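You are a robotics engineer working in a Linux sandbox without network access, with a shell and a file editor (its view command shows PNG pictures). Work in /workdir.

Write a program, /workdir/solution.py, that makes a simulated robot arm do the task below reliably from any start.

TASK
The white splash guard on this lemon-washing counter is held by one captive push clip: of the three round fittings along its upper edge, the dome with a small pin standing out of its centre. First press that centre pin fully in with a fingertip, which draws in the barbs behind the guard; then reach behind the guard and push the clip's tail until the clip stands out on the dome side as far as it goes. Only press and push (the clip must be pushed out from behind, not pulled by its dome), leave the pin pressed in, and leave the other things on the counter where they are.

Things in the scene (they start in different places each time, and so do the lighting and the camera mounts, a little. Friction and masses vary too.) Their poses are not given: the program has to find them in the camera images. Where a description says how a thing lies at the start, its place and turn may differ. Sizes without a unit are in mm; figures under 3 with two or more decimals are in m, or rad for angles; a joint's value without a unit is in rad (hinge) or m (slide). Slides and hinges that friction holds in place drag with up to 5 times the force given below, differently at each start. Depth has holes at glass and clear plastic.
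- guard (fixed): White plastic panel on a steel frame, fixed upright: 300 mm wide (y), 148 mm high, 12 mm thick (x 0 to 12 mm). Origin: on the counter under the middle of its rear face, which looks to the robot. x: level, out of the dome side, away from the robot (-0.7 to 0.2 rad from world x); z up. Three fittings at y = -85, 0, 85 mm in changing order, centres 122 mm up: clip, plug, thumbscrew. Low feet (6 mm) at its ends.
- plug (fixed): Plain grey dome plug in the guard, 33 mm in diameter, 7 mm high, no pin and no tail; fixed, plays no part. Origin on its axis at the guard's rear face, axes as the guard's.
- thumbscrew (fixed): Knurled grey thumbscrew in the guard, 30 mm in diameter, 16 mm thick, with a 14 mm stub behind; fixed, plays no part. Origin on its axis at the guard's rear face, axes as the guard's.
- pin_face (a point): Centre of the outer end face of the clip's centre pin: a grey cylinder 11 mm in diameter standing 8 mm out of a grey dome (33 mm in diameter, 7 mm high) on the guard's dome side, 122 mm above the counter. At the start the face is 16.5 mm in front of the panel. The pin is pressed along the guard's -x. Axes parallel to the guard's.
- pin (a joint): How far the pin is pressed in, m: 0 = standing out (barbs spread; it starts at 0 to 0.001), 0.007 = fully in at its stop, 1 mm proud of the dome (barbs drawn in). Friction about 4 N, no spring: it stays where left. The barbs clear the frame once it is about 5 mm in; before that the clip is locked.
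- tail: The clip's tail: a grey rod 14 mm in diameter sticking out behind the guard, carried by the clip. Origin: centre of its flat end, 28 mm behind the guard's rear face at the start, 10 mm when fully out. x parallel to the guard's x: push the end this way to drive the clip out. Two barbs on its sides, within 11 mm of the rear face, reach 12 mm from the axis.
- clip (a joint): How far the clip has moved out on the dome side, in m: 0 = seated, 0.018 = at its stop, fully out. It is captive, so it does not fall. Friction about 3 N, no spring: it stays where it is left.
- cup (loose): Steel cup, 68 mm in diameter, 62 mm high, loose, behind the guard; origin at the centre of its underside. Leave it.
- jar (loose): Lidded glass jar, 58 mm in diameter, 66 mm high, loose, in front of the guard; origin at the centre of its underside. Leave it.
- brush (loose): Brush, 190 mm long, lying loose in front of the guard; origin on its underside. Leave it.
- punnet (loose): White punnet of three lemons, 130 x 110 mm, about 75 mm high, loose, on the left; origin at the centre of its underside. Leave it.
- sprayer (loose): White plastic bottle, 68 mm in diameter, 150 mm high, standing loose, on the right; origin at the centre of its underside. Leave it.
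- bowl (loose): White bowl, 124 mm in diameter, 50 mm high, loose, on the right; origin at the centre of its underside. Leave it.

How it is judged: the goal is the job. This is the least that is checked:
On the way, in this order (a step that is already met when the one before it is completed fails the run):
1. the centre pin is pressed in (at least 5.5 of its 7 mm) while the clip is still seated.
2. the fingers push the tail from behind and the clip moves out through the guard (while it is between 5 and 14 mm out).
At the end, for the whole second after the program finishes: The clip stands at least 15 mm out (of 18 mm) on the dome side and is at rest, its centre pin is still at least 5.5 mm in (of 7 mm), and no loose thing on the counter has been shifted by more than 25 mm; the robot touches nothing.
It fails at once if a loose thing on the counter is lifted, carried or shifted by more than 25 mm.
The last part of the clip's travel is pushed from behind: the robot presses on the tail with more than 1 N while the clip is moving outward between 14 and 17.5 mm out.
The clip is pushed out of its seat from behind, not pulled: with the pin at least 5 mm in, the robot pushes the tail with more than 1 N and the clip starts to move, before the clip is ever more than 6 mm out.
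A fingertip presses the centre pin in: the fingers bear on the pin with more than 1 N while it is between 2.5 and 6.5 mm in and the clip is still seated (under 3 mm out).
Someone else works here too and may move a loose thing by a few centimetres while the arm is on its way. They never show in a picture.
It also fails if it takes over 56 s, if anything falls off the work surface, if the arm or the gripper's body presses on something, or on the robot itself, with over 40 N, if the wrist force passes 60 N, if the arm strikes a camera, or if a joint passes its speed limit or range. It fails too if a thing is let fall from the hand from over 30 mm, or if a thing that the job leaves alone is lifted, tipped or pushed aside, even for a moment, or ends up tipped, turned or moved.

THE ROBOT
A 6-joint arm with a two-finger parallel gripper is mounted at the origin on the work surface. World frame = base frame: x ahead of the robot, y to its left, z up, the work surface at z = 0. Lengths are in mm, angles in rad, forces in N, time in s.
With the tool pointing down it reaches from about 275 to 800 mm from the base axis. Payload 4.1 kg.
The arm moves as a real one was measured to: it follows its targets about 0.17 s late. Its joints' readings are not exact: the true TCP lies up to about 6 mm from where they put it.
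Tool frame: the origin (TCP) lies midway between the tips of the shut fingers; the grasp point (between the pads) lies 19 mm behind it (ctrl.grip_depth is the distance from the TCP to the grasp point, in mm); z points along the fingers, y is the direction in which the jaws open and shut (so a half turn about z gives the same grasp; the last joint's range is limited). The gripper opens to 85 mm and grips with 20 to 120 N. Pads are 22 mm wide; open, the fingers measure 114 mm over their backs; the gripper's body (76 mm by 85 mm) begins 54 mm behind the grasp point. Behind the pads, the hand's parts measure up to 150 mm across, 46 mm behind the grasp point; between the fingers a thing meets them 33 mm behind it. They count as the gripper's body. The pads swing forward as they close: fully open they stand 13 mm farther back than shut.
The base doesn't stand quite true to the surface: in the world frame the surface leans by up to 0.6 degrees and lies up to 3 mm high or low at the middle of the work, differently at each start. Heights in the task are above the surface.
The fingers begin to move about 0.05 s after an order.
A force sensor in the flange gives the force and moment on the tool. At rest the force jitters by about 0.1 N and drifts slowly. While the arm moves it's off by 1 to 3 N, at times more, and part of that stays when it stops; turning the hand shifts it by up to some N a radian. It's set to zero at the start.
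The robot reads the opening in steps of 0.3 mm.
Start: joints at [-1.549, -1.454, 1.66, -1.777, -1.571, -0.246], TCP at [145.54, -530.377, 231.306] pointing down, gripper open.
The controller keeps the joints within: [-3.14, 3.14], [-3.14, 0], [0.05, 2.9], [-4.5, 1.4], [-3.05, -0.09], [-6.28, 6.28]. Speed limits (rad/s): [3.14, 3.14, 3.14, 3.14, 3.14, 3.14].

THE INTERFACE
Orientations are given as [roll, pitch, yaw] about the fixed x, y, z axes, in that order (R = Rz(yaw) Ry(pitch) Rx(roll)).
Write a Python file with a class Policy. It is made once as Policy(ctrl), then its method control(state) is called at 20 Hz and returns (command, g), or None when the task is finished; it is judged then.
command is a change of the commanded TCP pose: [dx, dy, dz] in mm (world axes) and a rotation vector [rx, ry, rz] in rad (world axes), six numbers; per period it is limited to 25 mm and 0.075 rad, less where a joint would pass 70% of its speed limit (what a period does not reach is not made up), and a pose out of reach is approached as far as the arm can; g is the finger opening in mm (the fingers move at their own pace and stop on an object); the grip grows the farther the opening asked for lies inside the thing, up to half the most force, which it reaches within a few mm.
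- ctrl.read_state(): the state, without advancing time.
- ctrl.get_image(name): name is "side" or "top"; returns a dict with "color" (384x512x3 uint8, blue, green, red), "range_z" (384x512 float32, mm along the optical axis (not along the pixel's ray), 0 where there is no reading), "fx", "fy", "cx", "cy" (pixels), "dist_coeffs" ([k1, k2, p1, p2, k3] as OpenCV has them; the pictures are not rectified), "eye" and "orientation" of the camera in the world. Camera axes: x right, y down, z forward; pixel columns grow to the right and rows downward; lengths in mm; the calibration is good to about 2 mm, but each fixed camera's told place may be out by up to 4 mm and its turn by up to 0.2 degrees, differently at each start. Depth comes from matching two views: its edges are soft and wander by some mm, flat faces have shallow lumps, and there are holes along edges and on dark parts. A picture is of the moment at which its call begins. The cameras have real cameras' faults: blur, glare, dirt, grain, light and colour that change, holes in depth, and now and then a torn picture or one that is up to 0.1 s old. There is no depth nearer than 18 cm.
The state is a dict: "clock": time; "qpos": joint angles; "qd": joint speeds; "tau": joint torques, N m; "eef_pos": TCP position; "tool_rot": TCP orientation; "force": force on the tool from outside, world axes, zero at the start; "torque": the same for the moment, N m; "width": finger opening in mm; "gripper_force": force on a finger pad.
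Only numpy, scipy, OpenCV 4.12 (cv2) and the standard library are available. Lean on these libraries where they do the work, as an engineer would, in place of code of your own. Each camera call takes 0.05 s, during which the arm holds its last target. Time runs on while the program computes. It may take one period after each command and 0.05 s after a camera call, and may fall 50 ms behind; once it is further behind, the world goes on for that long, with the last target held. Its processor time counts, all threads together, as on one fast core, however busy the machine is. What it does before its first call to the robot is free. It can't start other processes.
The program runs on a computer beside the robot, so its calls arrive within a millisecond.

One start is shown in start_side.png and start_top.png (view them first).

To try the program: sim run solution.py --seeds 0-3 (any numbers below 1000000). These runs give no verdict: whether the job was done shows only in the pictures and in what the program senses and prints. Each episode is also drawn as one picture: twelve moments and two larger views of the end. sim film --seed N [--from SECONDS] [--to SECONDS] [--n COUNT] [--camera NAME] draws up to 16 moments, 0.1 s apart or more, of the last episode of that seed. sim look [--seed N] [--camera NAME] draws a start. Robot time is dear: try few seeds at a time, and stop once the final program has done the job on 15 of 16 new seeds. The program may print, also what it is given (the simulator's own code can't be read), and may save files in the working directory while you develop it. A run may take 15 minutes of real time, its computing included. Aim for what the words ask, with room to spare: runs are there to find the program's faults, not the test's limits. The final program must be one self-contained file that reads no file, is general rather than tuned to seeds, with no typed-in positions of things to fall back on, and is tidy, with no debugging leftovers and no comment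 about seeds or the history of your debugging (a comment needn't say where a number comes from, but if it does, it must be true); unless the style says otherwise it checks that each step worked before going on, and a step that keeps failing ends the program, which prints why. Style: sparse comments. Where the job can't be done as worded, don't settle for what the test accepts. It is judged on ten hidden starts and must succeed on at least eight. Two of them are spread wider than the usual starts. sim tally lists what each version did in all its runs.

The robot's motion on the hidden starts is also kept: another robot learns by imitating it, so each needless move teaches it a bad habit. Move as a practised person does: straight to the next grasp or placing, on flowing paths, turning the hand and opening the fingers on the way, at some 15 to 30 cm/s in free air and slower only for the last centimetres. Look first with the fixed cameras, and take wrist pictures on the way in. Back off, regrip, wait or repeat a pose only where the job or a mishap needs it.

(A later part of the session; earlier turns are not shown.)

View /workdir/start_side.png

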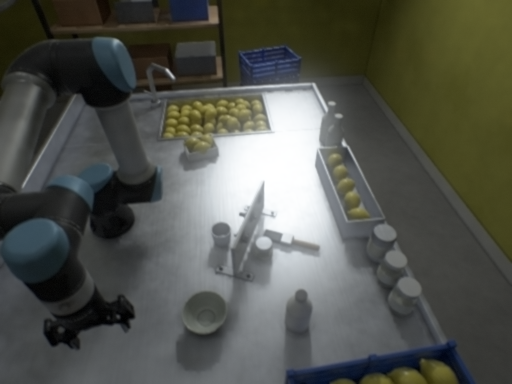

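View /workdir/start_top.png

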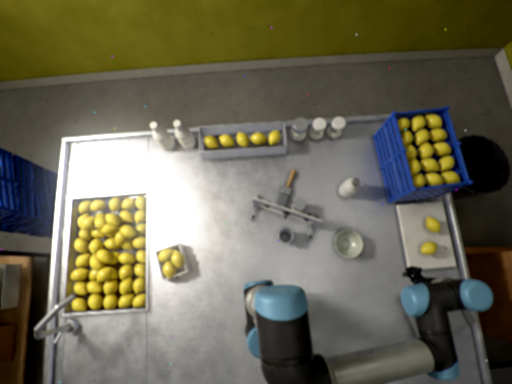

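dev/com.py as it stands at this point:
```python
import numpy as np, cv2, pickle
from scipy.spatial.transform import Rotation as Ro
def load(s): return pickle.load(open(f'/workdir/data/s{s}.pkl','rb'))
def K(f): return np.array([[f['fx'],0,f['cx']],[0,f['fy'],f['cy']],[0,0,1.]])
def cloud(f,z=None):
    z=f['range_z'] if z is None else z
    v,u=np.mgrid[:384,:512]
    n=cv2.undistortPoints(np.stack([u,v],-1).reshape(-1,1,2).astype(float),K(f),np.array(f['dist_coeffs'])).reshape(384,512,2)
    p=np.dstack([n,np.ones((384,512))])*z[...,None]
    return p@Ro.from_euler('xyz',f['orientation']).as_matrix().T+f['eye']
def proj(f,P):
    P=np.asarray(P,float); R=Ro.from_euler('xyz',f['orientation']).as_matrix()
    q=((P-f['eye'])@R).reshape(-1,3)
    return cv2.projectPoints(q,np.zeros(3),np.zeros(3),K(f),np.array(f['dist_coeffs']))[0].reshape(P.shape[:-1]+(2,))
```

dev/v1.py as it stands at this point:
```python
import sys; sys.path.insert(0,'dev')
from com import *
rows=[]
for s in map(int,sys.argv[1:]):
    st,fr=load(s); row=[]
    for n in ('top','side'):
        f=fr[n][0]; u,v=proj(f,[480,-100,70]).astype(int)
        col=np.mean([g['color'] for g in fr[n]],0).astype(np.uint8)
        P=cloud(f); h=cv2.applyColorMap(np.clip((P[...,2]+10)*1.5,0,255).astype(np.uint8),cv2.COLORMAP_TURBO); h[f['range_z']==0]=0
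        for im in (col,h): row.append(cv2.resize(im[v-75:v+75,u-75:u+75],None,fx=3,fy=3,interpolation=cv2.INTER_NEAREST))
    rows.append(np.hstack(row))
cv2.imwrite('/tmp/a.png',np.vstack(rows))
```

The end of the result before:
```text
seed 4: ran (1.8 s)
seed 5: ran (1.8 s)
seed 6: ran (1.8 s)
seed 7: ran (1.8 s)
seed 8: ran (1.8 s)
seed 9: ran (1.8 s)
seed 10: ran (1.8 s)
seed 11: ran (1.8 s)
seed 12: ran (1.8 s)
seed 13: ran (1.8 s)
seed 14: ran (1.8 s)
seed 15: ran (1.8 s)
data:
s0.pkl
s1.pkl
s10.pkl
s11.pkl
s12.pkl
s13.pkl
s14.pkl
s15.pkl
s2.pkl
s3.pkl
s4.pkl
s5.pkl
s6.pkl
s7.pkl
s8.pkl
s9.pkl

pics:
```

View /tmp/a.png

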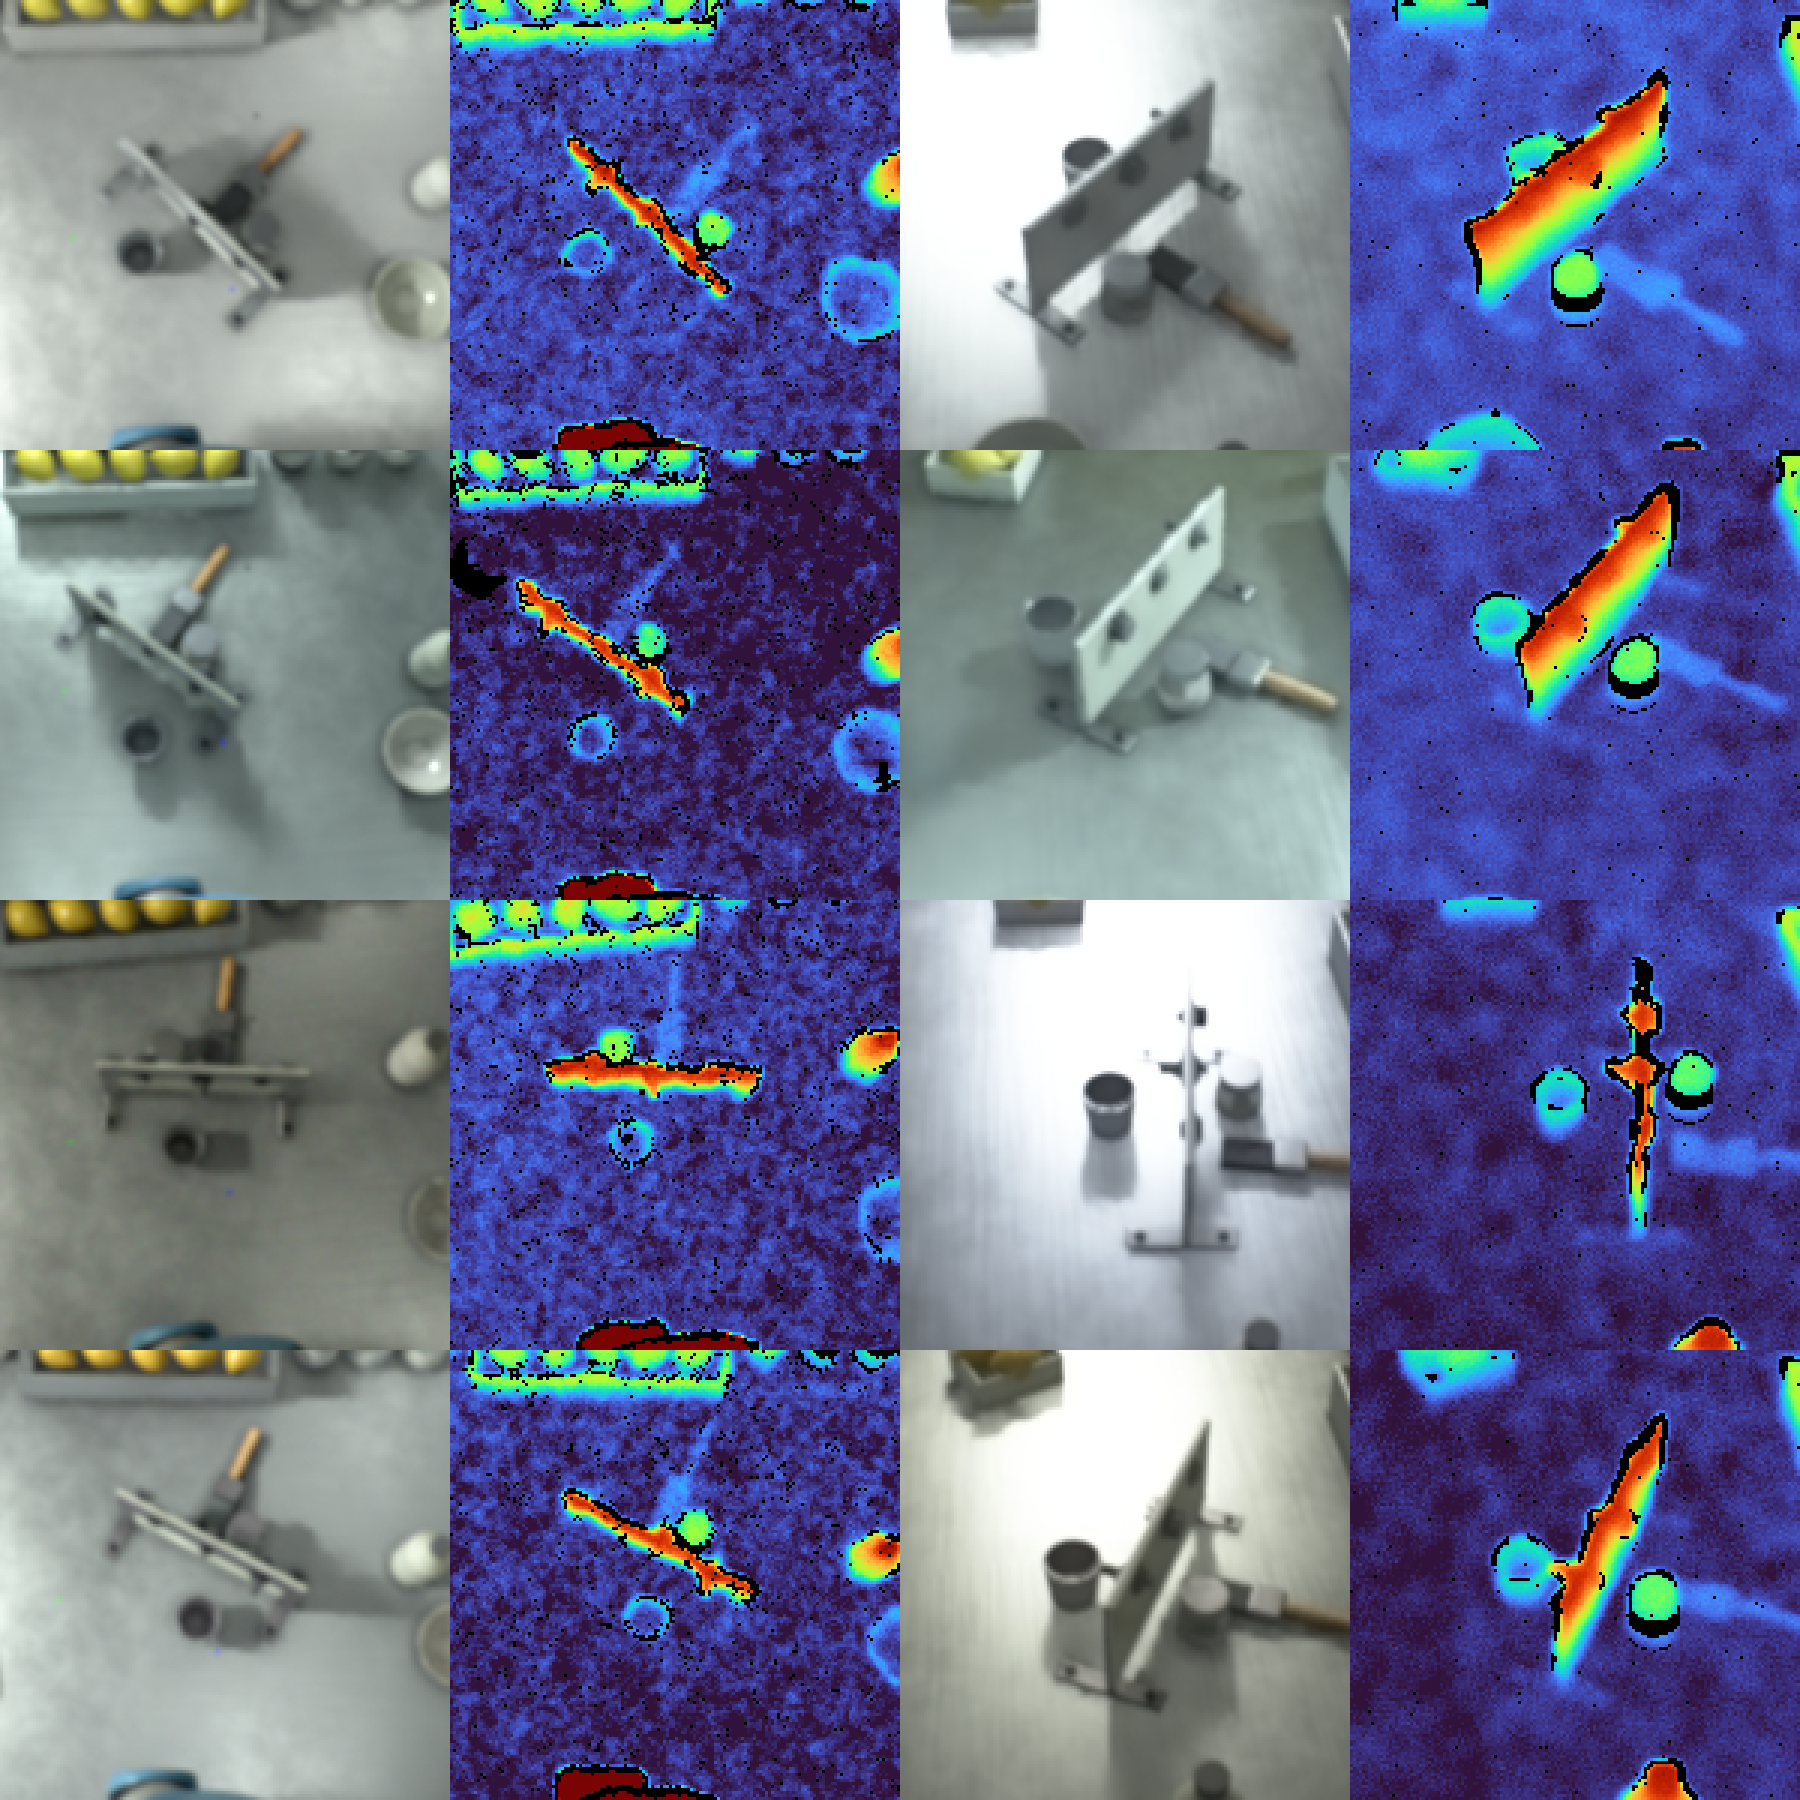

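```bash
cd /workdir; cat > dev/v2.py <<'E'
import sys; sys.path.insert(0,'dev')
from com import *
import warnings; warnings.simplefilter('ignore')
from scipy import ndimage as ndi
def med(fs):
    z=np.stack([f['range_z'] for f in fs]); z[z==0]=np.nan
    m=np.nanmedian(z,0); m[np.isfinite(z).sum(0)<2]=np.nan
    return m,z
def plane(P):
    p=P[(P[...,0]>250)&(P[...,0]<700)&(abs(P[...,1]+80)<300)&(abs(P[...,2])<20)]
    A=np.c_[p[:,:2]-[480,-80],np.ones(len(p))]; k=np.ones(len(p),bool)
    for i in range(4):
        c=np.linalg.lstsq(A[k],p[k,2],rcond=None)[0]; r=p[:,2]-A@c; k=abs(r)<2.5*r[k].std()
    return c,r[k].std()
rows=[]
for s in map(int,sys.argv[1:]):
    st,fr=load(s); C={}
    for n in fr:
        m,z=med(fr[n]); P=cloud(fr[n][0],m); c,sd=plane(P)
        print(s,n,np.round(c*[1000,1000,1],1),round(sd,1),'temporal',np.nanmedian(np.nanstd(z,0)[150:250,230:330]).round(1),end=' | ')
        P[...,2]-=(P[...,:2]-[480,-80])@c[:2]+c[2]; C[n]=P
    P=C['top']; m=(P[...,2]>100)&(P[...,2]<170)&(P[...,0]>300)&(P[...,0]<720)&(abs(P[...,1])<400)
    L,k=ndi.label(ndi.binary_dilation(m)); best=None
    for i in range(1,k+1):
        p=P[(L==i)&m][:,:2]
        if len(p)<50: continue
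        o=p.mean(0); w,V=np.linalg.eigh(np.cov(p.T))
        if w[0]<150 and 60**2<w[1]<110**2: best=o,V[:,0]*np.sign(V[0,0])
    o,x=best; y=np.array([-x[1],x[0]]); print(o.round(),np.arctan2(x[1],x[0]).round(2))
    a=np.zeros((250,900,3),np.uint8); b=np.zeros((250,900,3),np.uint8)
    for n,col in (('top',(0,255,0)),('side',(80,80,255))):
        p=C[n].reshape(-1,3); q=np.c_[(p[:,:2]-o)@x,(p[:,:2]-o)@y,p[:,2]]
        q=q[(abs(q[:,0])<50)&(abs(q[:,1])<180)&(q[:,2]>90)]
        for X,Y,Z in q:
            cv2.circle(a,(int(450+2.5*Y),int(125-2.5*X)),1,col,-1)
            cv2.circle(b,(int(450+2.5*Y),int(125-2.5*(Z-122))),1,col,-1)
    for im in (a,b):
        for Y in (-150,-85,0,85,150): cv2.line(im,(int(450+2.5*Y),0),(int(450+2.5*Y),250),(90,90,90))
        cv2.line(im,(0,249),(900,249),(255,255,255))
    cv2.line(b,(0,60),(900,60),(90,90,90));cv2.putText(a,str(s),(5,20),0,.7,(255,255,255))
    rows.append(np.hstack([a,b]))
cv2.imwrite('/tmp/a.png',np.vstack(rows))
E
python3 dev/v2.py 8 9 10 11 12 13 14 15; cp /tmp/a.png /tmp/b.png;python3 dev/v2.py 0 1 2 3 4 5 6 7
```

View /tmp/a.png

View /tmp/b.png

```text
8 top [-3.2  1.8  3.8] 2.7 temporal 3.9 | 8 side [-2.9 -3.7 -2.4] 2.2 temporal 2.8 | [547.  38.] -0.51
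9 top [-4.1 -0.8 -4.3] 2.9 temporal 3.9 | 9 side [-8.7 -0.4 -8.1] 1.9 temporal 2.8 | [515.  89.] -0.72
10 top [-9.2  7.7  3.5] 2.9 temporal 3.9 | 10 side [-10.1   7.9   3.4] 2.0 temporal 2.7 | [511.  55.] -0.53
11 top [ 4.2 -1.5 -2.9] 2.9 temporal 3.8 | 11 side [ 3.3 -1.6  0.4] 2.0 temporal 2.7 | [523.  45.] -0.96
12 top [ 8.5 -3.5  3. ] 2.7 temporal 3.8 | 12 side [ 4.8 -2.5  1.2] 2.0 temporal 2.8 | [461.   8.] -0.44
13 top [-0.9  3.1 -2.7] 2.8 temporal 3.9 | 13 side [-9.3  2.9  5.6] 2.1 temporal 2.7 | [567.  -3.] -0.24
14 top [ 3.  -4.3  3.4] 2.7 temporal 3.8 | 14 side [ 5.9 -5.2  0.9] 2.0 temporal 2.7 | [552.  43.] -0.08
15 top [-0.3 11.5  0.5] 2.7 temporal 3.8 | 15 side [-1.1  7.3 -5.1] 1.9 temporal 2.8 | [545. 172.] -0.56
0 top [-0.9  5.6  0.9] 2.7 temporal 3.8 | 0 side [-5.1  7.9  3.8] 2.0 temporal 2.7 | [489. -54.] -0.79
1 top [-7.8  5.1 -5.8] 2.8 temporal 4.0 | 1 side [-10.   -2.4   0.5] 2.0 temporal 2.7 | [520.   9.] -0.67
2 top [ 6.5  7.4 -0.1] 2.7 temporal 3.9 | 2 side [ 6.4  6.9 -3.8] 2.0 temporal 2.8 | [552. -67.] -0.14
3 top [ 9.5  0.3 -3.2] 2.8 temporal 3.8 | 3 side [ 9.2 -1.7 -5.1] 2.0 temporal 2.7 | [514. -74.] -0.48
4 top [-6.5 -0.7  0.3] 2.7 temporal 4.0 | 4 side [-5.2  1.9  2.8] 2.1 temporal 2.7 | [540.  14.] 0.33
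5 top [-0.6  9.4 -5.4] 2.7 temporal 3.8 | 5 side [ 1.6 10.1  2.8] 2.1 temporal 2.7 | [ 595. -208.] -0.22
6 top [-7.3 -1.3  1.9] 2.6 temporal 3.7 | 6 side [-4.   0.1  3.5] 2.1 temporal 2.8 | [519.  71.] -0.21
7 top [7.2 6.2 0.4] 2.7 temporal 3.8 | 7 side [ 6.1  8.  -1.1] 2.0 temporal 2.9 | [ 549. -134.] -0.29
```

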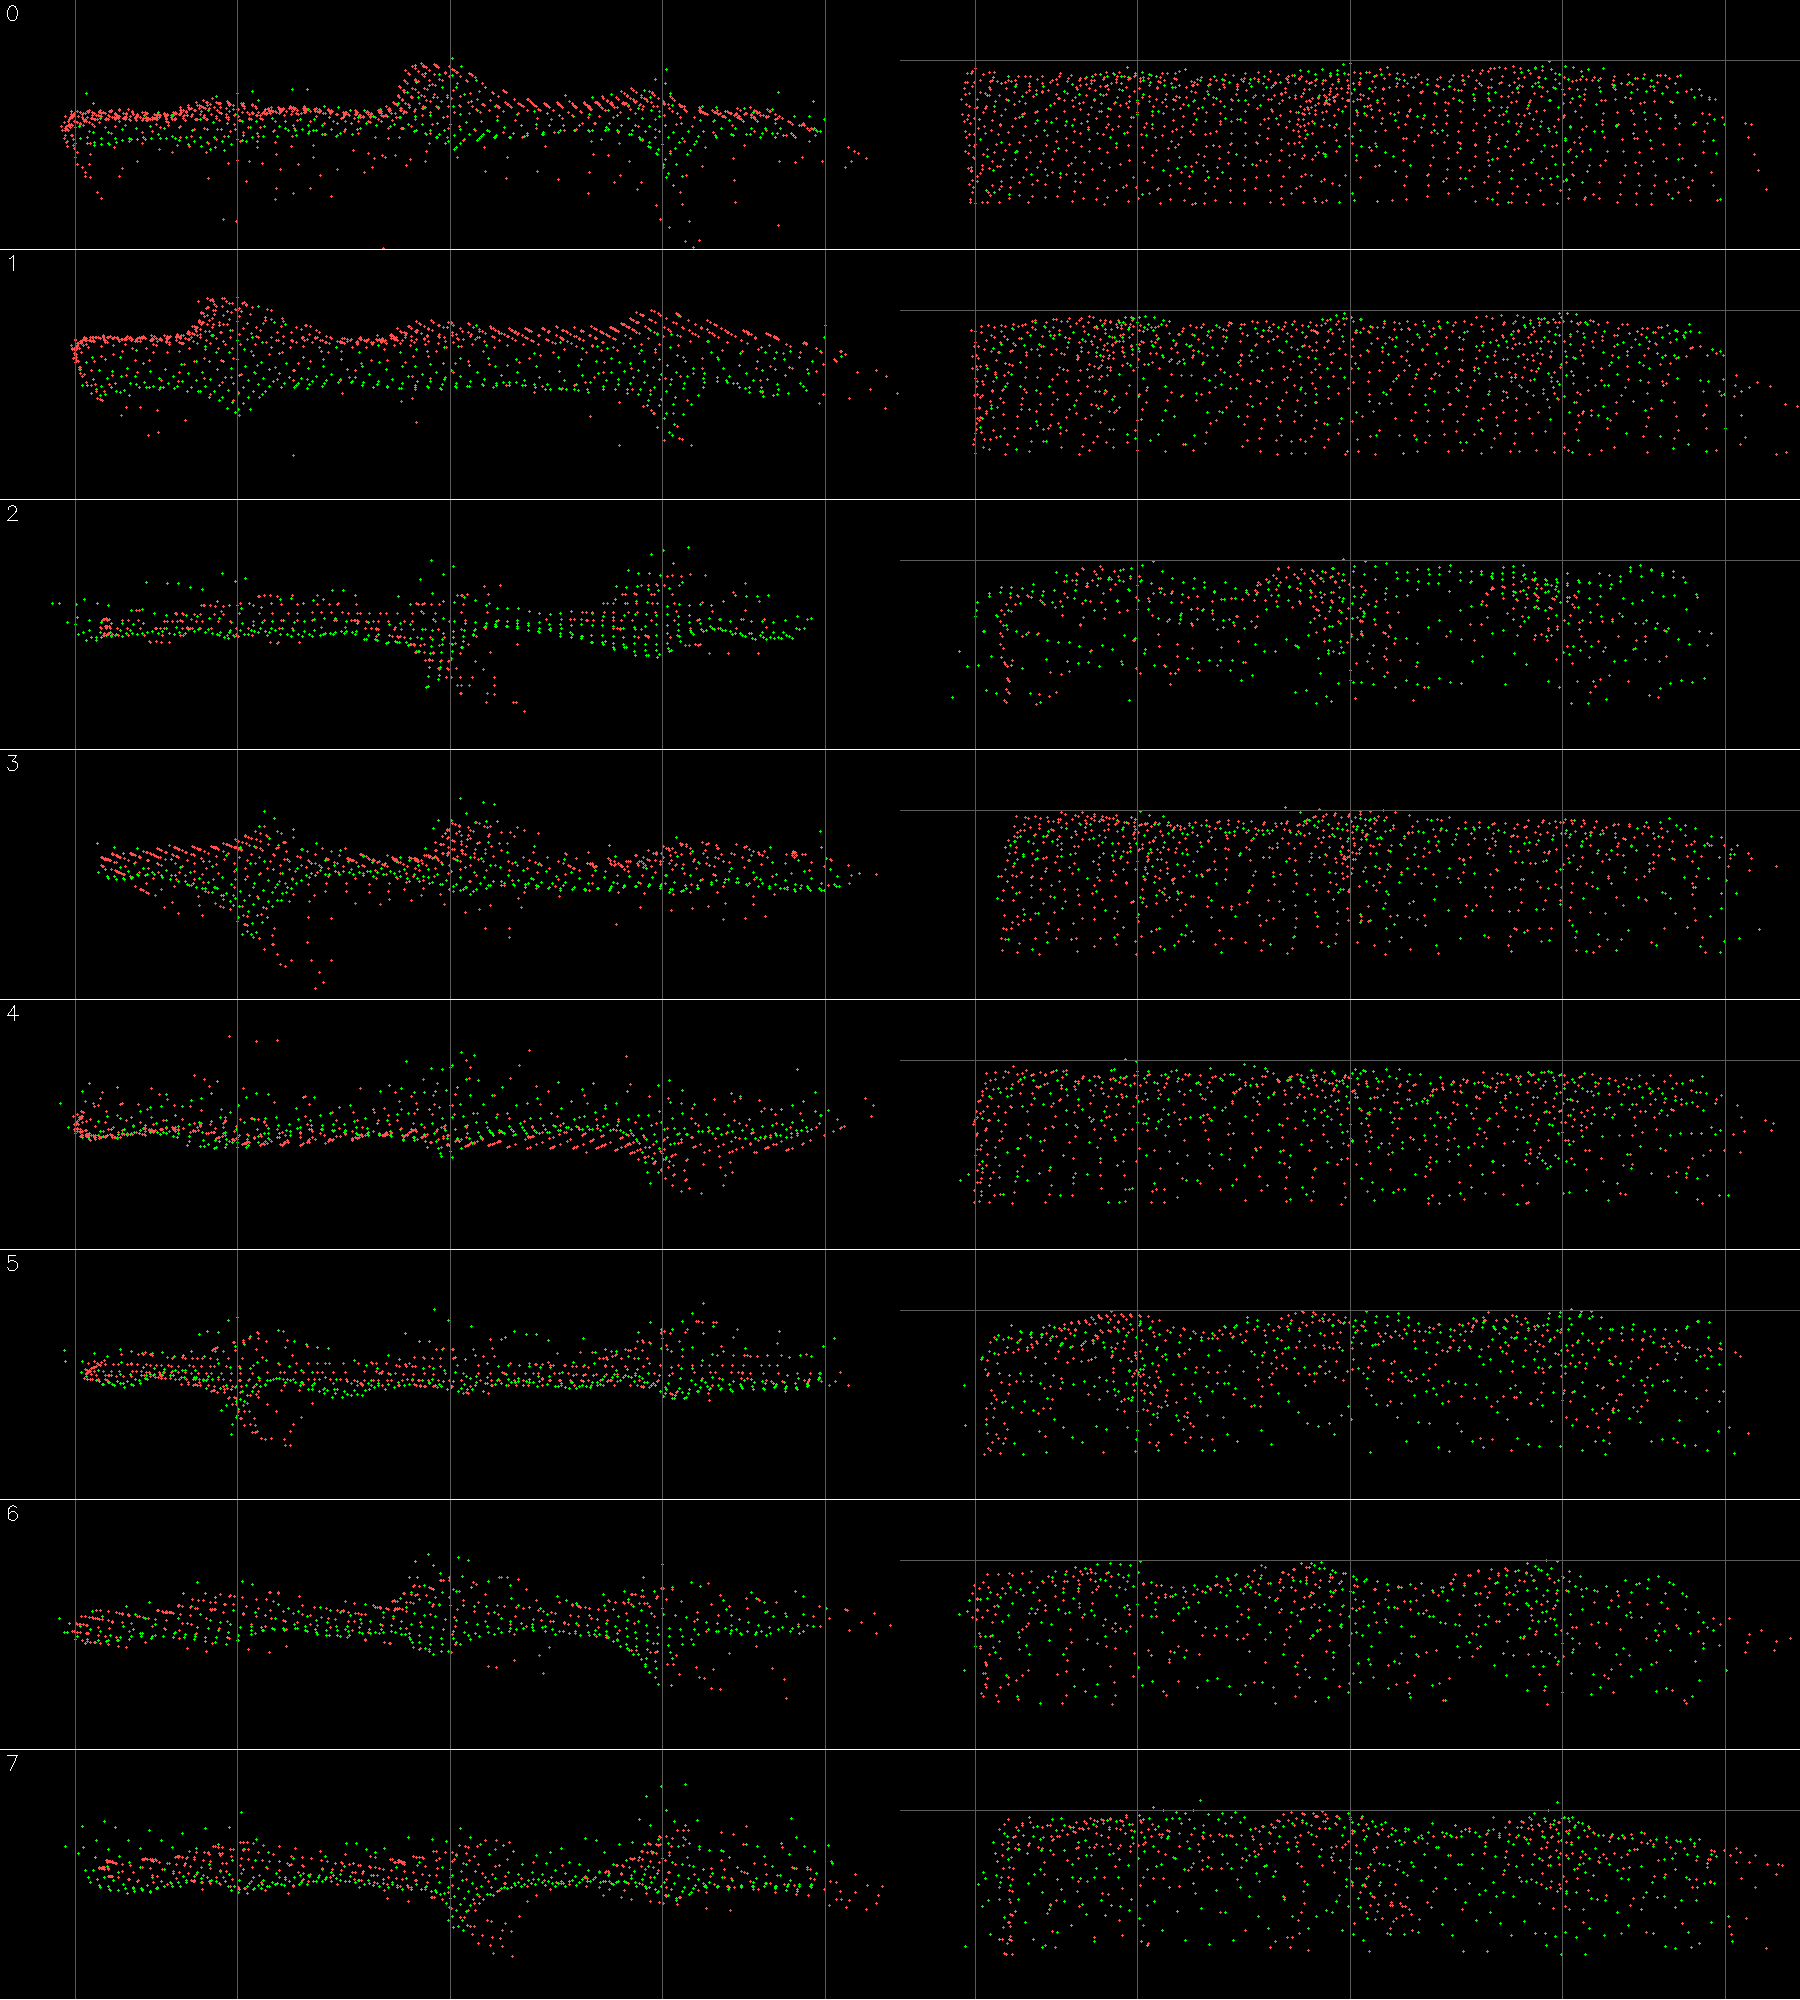

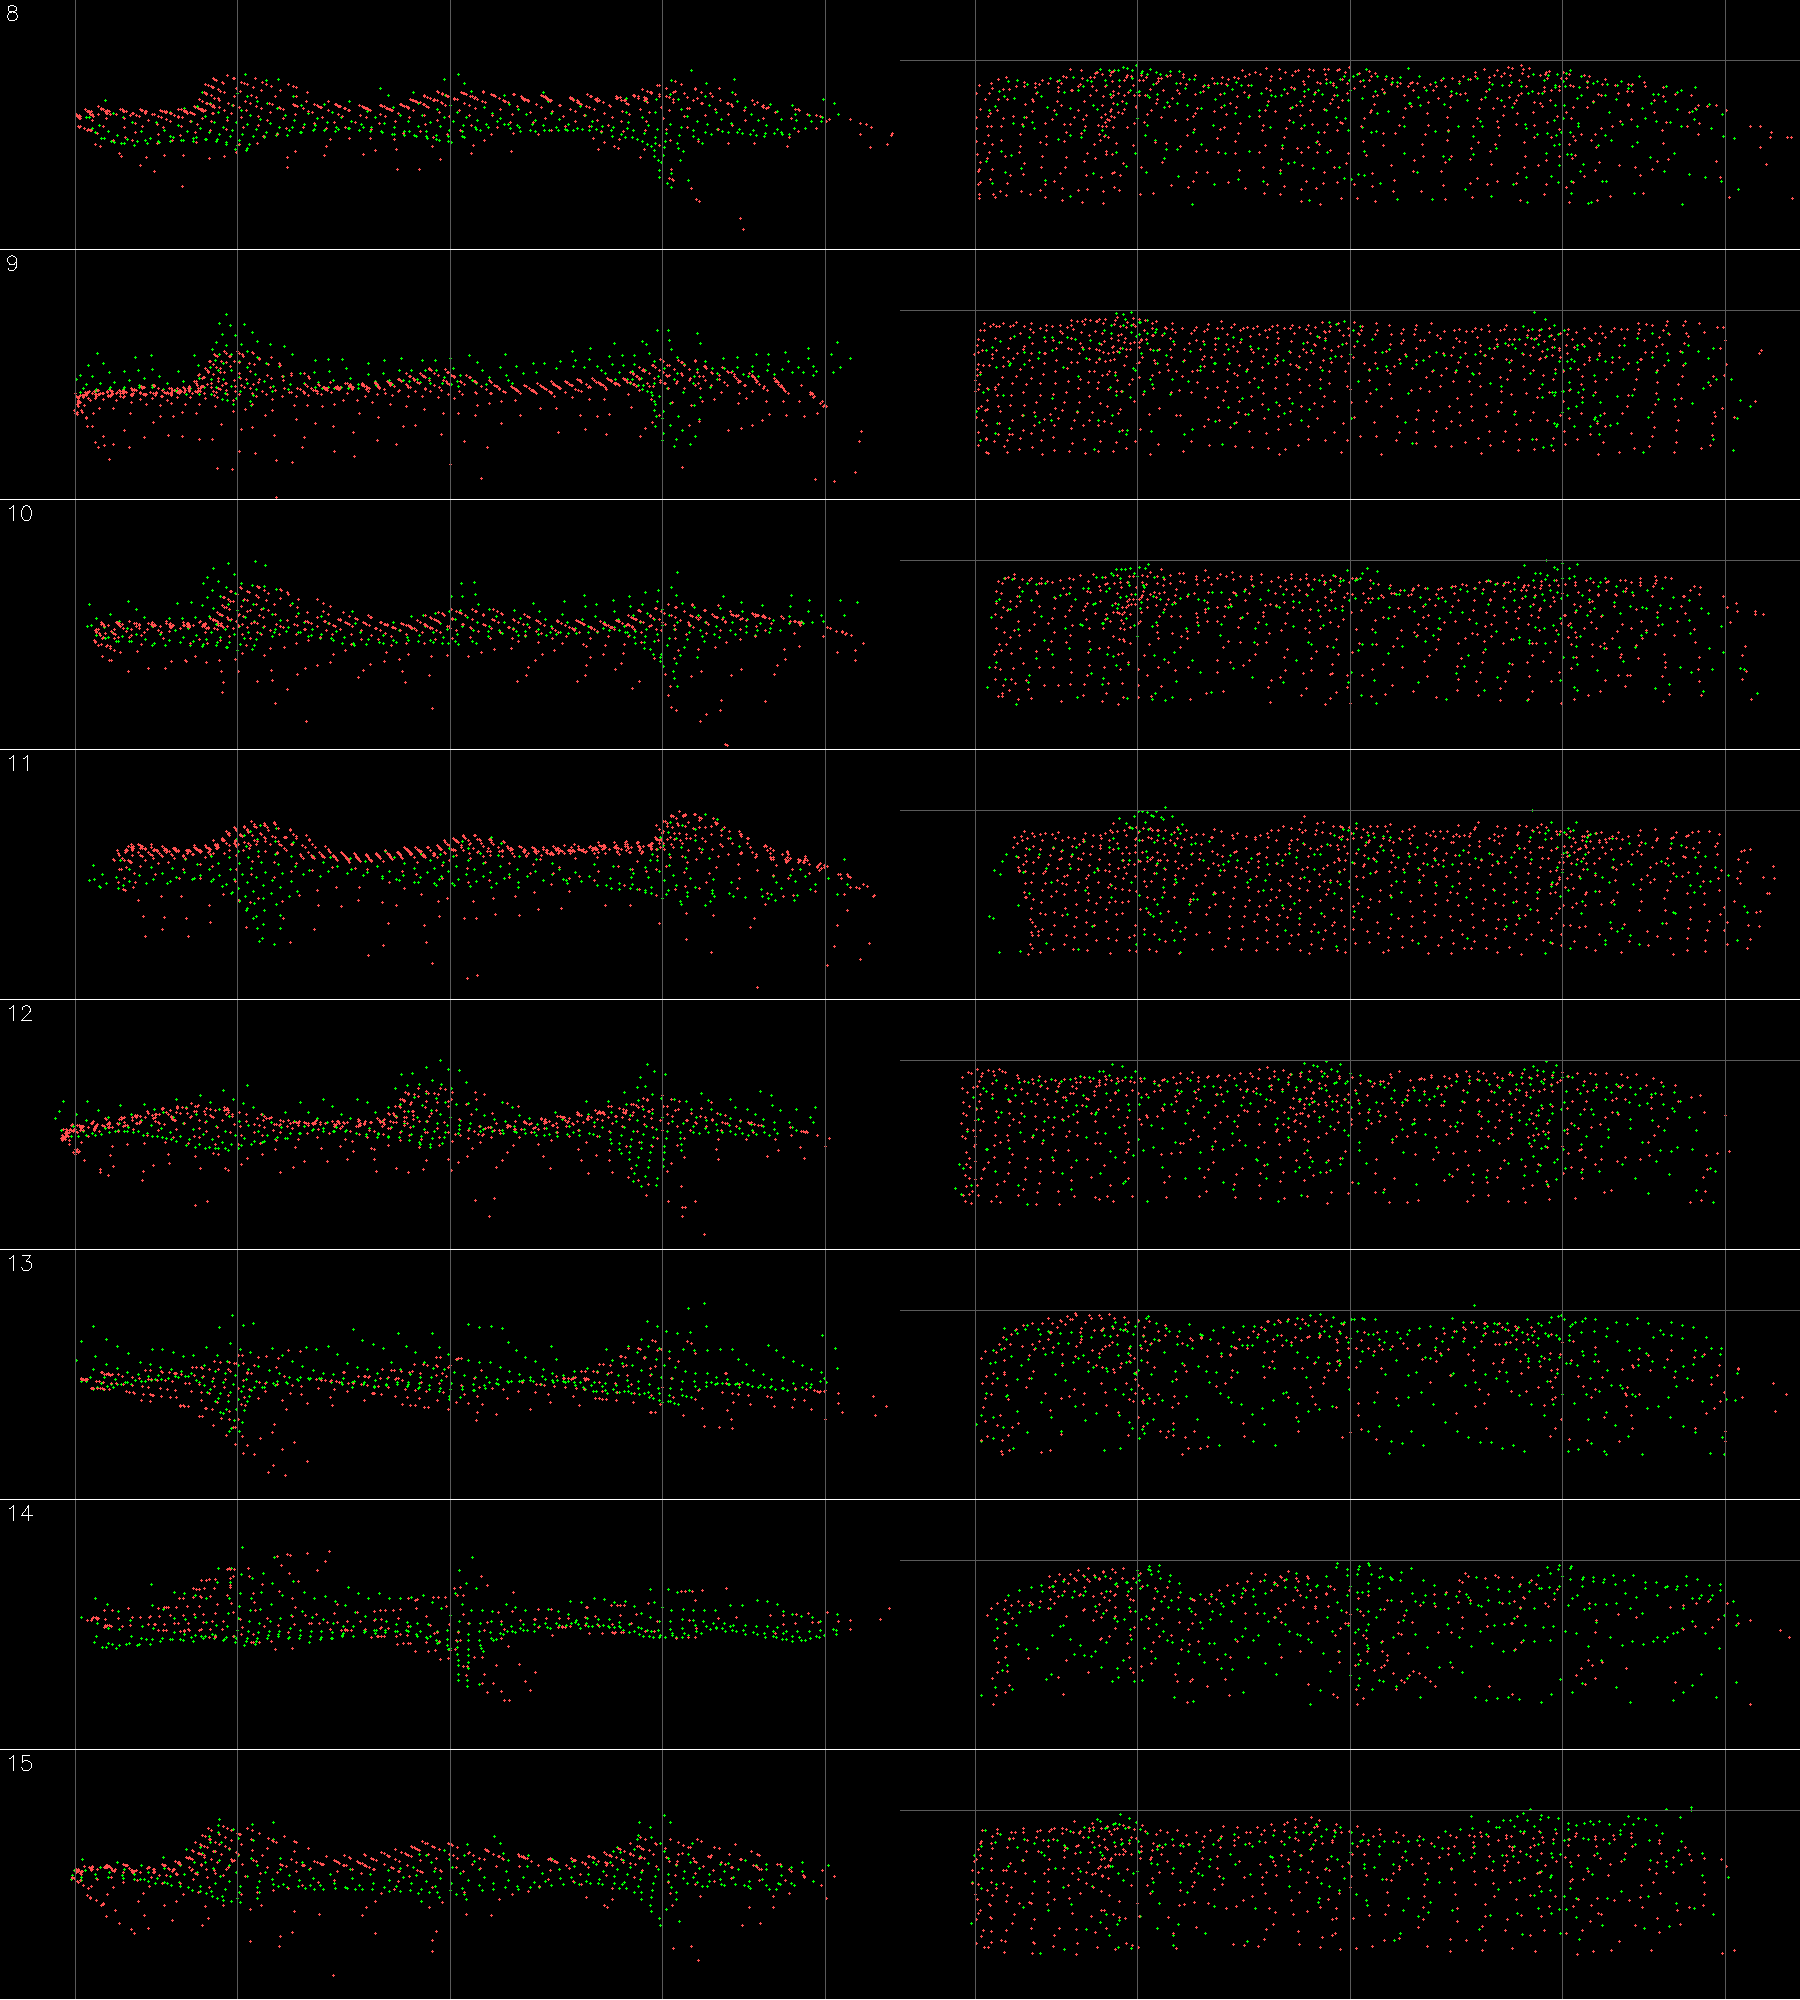

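```bash
cd /workdir; cat > dev/fit.py <<'E'
import sys,time; sys.path.insert(0,'dev')
from com import *
import warnings; warnings.simplefilter('ignore')
from scipy import ndimage as ndi, optimize
import itertools
SL=(-85,0,85)
def boxes(clip,screw):
    B=[((0,-150,0),(12,150,148))]
    def rod(y,x0,x1,r): B.append(((x0,y-r*.95,122-r*.9),(x1,y+r*.95,122+r*.9)))
    for i,y in enumerate(SL):
        if i==screw: rod(y,12,28,15); rod(y,-14,0,4)
        else: rod(y,12,17,14)
        if i==clip: rod(y,-28,0,7); rod(y,17,28.5,5.5)
    return np.array(B,float)
def run(s,sig=None,show=False):
    st,fr=load(s); D={}
    for n in fr:
        z=np.stack([f['range_z'] for f in fr[n]]); z[z==0]=np.nan
        m=np.nanmedian(z,0); f=fr[n][0]; P=cloud(f,m); ray=cloud(f,np.ones_like(m))-f['eye']
        p=P[(P[...,0]>300)&(P[...,0]<720)&(abs(P[...,1])<300)&(abs(P[...,2])<20)]
        A=np.c_[p[:,:2]-[520,0],np.ones(len(p))]; k=np.ones(len(p),bool)
        for i in range(4):
            c=np.linalg.lstsq(A[k],p[k,2],rcond=None)[0]; r=p[:,2]-A@c; k=abs(r)<2.5*r[k].std()
        P[...,2]-=(P[...,:2]-[520,0])@c[:2]+c[2]
        eye=f['eye'].copy(); eye[2]-=(eye[:2]-[520,0])@c[:2]+c[2]; ray[...,2]-=ray[...,:2]@c[:2]
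        D[n]=P,eye,ray,c
    P=D['top'][0]; m=(P[...,2]>100)&(P[...,2]<170)&(P[...,0]>300)&(P[...,0]<720)&(abs(P[...,1])<400)
    L,k=ndi.label(ndi.binary_dilation(m))
    for i in range(1,k+1):
        p=P[(L==i)&m][:,:2]
        if len(p)<50: continue
        o=p.mean(0); w,V=np.linalg.eigh(np.cov(p.T))
        if w[0]<150 and 60**2<w[1]<110**2: best=o,V[:,0]*np.sign(V[0,0])
    o,x=best; y=np.array([-x[1],x[0]]); yaw=np.arctan2(x[1],x[0]); out=[]; ims=[]
    Q={}
    for n in D:
        p=D[n][0].reshape(-1,3); q=np.c_[(p[:,:2]-o)@x,(p[:,:2]-o)@y,p[:,2]]
        Q[n]=q[(abs(q[:,0])<45)&(abs(q[:,1])<180)&(q[:,2]>90)]
    q=Q['top']; t=[((abs(q[:,1]-Y)<15)&(q[:,0]<-10)).sum() for Y in SL]; clip=int(np.argmax(t))
    k=q[(abs(q[:,1]-SL[clip])<20)&(q[:,0]<-11)]
    hi=q[q[:,2]>110]; ys=np.sort(hi[:,1])
    sd=Q['side']; sy=np.sort(sd[sd[:,2]<135,1])
    simple=[(ys[:3].mean()+ys[-3:].mean())/2,k[:,1].mean()-SL[clip],sy[:15].mean()+150]
    for n in D:
        P,eye,ray,c=D[n]; f=fr[n][0]
        cs=np.array([[*(o+a*x+b*y),h] for a in(-45,45) for b in(-175,175) for h in(50,160)]); uv=proj(f,cs)
        u0,v0=uv.min(0).astype(int); u1,v1=uv.max(0).astype(int)
        H=P[v0:v1,u0:u1,2]; r=cv2.resize(ray[v0:v1,u0:u1].astype(np.float32),None,fx=3,fy=3,interpolation=cv2.INTER_LINEAR)
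        def render(p,B):
            R=Ro.from_euler('z',yaw+p[2]/100).as_matrix().astype(np.float32); e=((eye-[*(o+p[0]*x+p[1]*y),0])@R).astype(np.float32); d=r@R
            h=np.zeros(d.shape[:2],np.float32); inv=1/d
            for lo,hi in B.astype(np.float32):
                a=(lo-e)*inv; b=(hi-e)*inv; tn=np.minimum(a,b).max(-1); tf=np.maximum(a,b).min(-1)
                h=np.maximum(h,np.where(tn<tf,e[2]+tn*d[...,2],0))
            return h
        def model(p,B,dil=None):
            h=render(p,B)
            h2=cv2.dilate(h,cv2.getStructuringElement(2,(5,5)))
            h=h*(1-p[4])+p[4]*h2
            return cv2.resize(cv2.GaussianBlur(h,(0,0),3*abs(p[3])+.1),H.shape[::-1],interpolation=cv2.INTER_AREA)
        ok=np.isfinite(H)
        def res(p,B): return (np.maximum(model(p,B),70)-np.maximum(H,70))[ok]
        bb=None
        for sc in set(range(3))-{clip}:
            B=boxes(clip,sc)
            sol=optimize.least_squares(lambda p,B:res(p,B),[-6,0,0,1,.5],args=(B,),jac=lambda p,B:np.stack([(res(p+d,B)-res(p-d,B))/(2*d.sum()) for d in np.diag([.7,1.5,.5,.1,.1])],1),loss='soft_l1',f_scale=8,max_nfev=12)
            if bb is None or sol.cost<bb[0].cost: bb=sol,sc,B
        out.append(np.r_[bb[0].x,bb[1]])
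        if show:
            M=model(bb[0].x,bb[2]); im=np.hstack([np.nan_to_num(H),M,75+2*np.nan_to_num(H-M)])
            im=cv2.resize(cv2.applyColorMap(np.clip(im*1.6,0,255).astype(np.uint8),cv2.COLORMAP_TURBO),(900,350),interpolation=0); ims.append(im)
    print(s,clip,t,np.round(simple,1),np.round(out[0],1),np.round(out[1],1),np.round(out[0]-out[1],1)[:3],round(D['top'][3][2]-D['side'][3][2],1))
    return np.hstack(ims)
I=[run(s,show=True) for s in range(16)]
cv2.imwrite('/tmp/a.png',np.vstack(I[:5]))
E
time python3 dev/fit.py
```

View /tmp/a.png

```text
0 2 [np.int64(2), np.int64(1), np.int64(13)] [ 0.7  3.  -3.3] [-5.1 -1.1 -0.4  1.1  0.1  1. ] [-7.  -7.8 -1.9  1.5  0.   1. ] [1.8 6.7 1.5] -2.8
1 2 [np.int64(8), np.int64(0), np.int64(17)] [ 1.8  0.7 -2.2] [-4.7 -1.4 -0.6  1.1  0.4  0. ] [ 2.9 -7.2 -1.2 -1.4  0.1  0. ] [-7.6  5.8  0.6] -5.9
2 1 [np.int64(0), np.int64(17), np.int64(11)] [-5.3 -6.7 10.8] [-4.2 -5.3  0.   0.9  0.   2. ] [-6.4 -0.5 -0.5  1.8  0.9  2. ] [ 2.2 -4.9  0.5] 3.4
3 0 [np.int64(21), np.int64(0), np.int64(0)] [ 7.9  5.4 12.1] [-4.6  5.3  1.5  1.  -0.1  1. ] [-6.4  8.9  0.3  1.3  0.4  1. ] [ 1.8 -3.7  1.2] 1.8
4 2 [np.int64(0), np.int64(4), np.int64(11)] [-1.1 -3.3  0.1] [-4.1 -1.5  0.2  1.   0.1  1. ] [-6.1 -1.1  2.6  1.2 -0.3  1. ] [ 2.  -0.5 -2.5] -2.8
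5 0 [np.int64(11), np.int64(0), np.int64(2)] [-1.1 -2.3  5.7] [-3.8  0.9  0.3  1.   0.   2. ] [-6.1 -0.1  0.8  1.5  0.3  2. ] [ 2.2  1.  -0.5] -8.2
6 2 [np.int64(0), np.int64(4), np.int64(18)] [-4.9 -1.6  3.2] [-4.5 -4.7 -0.7  1.   0.1  1. ] [-4.6 -2.1 -2.5  1.4  0.3  1. ] [ 0.  -2.7  1.8] -2.1
7 1 [np.int64(0), np.int64(15), np.int64(1)] [-0.8  4.1 11.7] [-4.2  1.4  0.7  1.  -0.   2. ] [-7.1  5.   1.9  1.4  0.6  2. ] [ 2.9 -3.6 -1.2] 1.4
8 2 [np.int64(3), np.int64(0), np.int64(14)] [7.6 6.  5.3] [-4.8  3.  -1.1  1.1  0.   0. ] [-6.1  5.1 -2.1  1.5  0.3  0. ] [ 1.4 -2.   1. ] 6.4
9 2 [np.int64(7), np.int64(0), np.int64(20)] [5.6 5.2 1.9] [-5.3  0.1 -2.5  1.1  0.1  0. ] [-17.9  -0.7  -2.5   1.2   0.    0. ] [12.5  0.8 -0. ] 3.8
10 2 [np.int64(1), np.int64(1), np.int64(11)] [ 3.6  4.2 10.3] [-5.4  0.6 -1.8  1.2  0.2  0. ] [-11.9   8.2  -1.2   1.4   0.1   0. ] [ 6.5 -7.6 -0.5] 0.3
11 0 [np.int64(15), np.int64(0), np.int64(4)] [ 3.1  5.  13.7] [-5.8  2.6  1.6  1.2  0.3  2. ] [-1.7  4.9  0.9  1.4 -0.2  2. ] [-4.1 -2.4  0.6] -3.4
12 2 [np.int64(1), np.int64(0), np.int64(17)] [-7.5 -7.5 -4.5] [-5.1 -7.8 -0.9  1.1  0.1  1. ] [-11.  -10.   -0.7   1.4   0.1   1. ] [ 5.8  2.3 -0.2] 1.7
13 0 [np.int64(17), np.int64(1), np.int64(6)] [ 5.  -1.9  4.5] [-4.7 -1.3  1.3  0.9 -0.1  2. ] [-12.7  -5.6   1.9   1.5   0.5   2. ] [ 8.1  4.4 -0.6] -7.8
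14 1 [np.int64(0), np.int64(13), np.int64(0)] [6.9 6.3 9.7] [-4.7  5.6 -0.9  1.  -0.3  0. ] [-4.6 -2.6  0.3  1.4  0.2  0. ] [-0.1  8.2 -1.3] 2.3
15 2 [np.int64(3), np.int64(2), np.int64(7)] [-3.2 -0.4  0.3] [-5.5 -3.9 -0.6  1.   0.1  0. ] [-7.  -6.2 -2.1  1.4 -0.2  0. ] [1.5 2.3 1.5] 6.2

real	3m55.038s
user	3m54.594s
sys	0m0.668s
```

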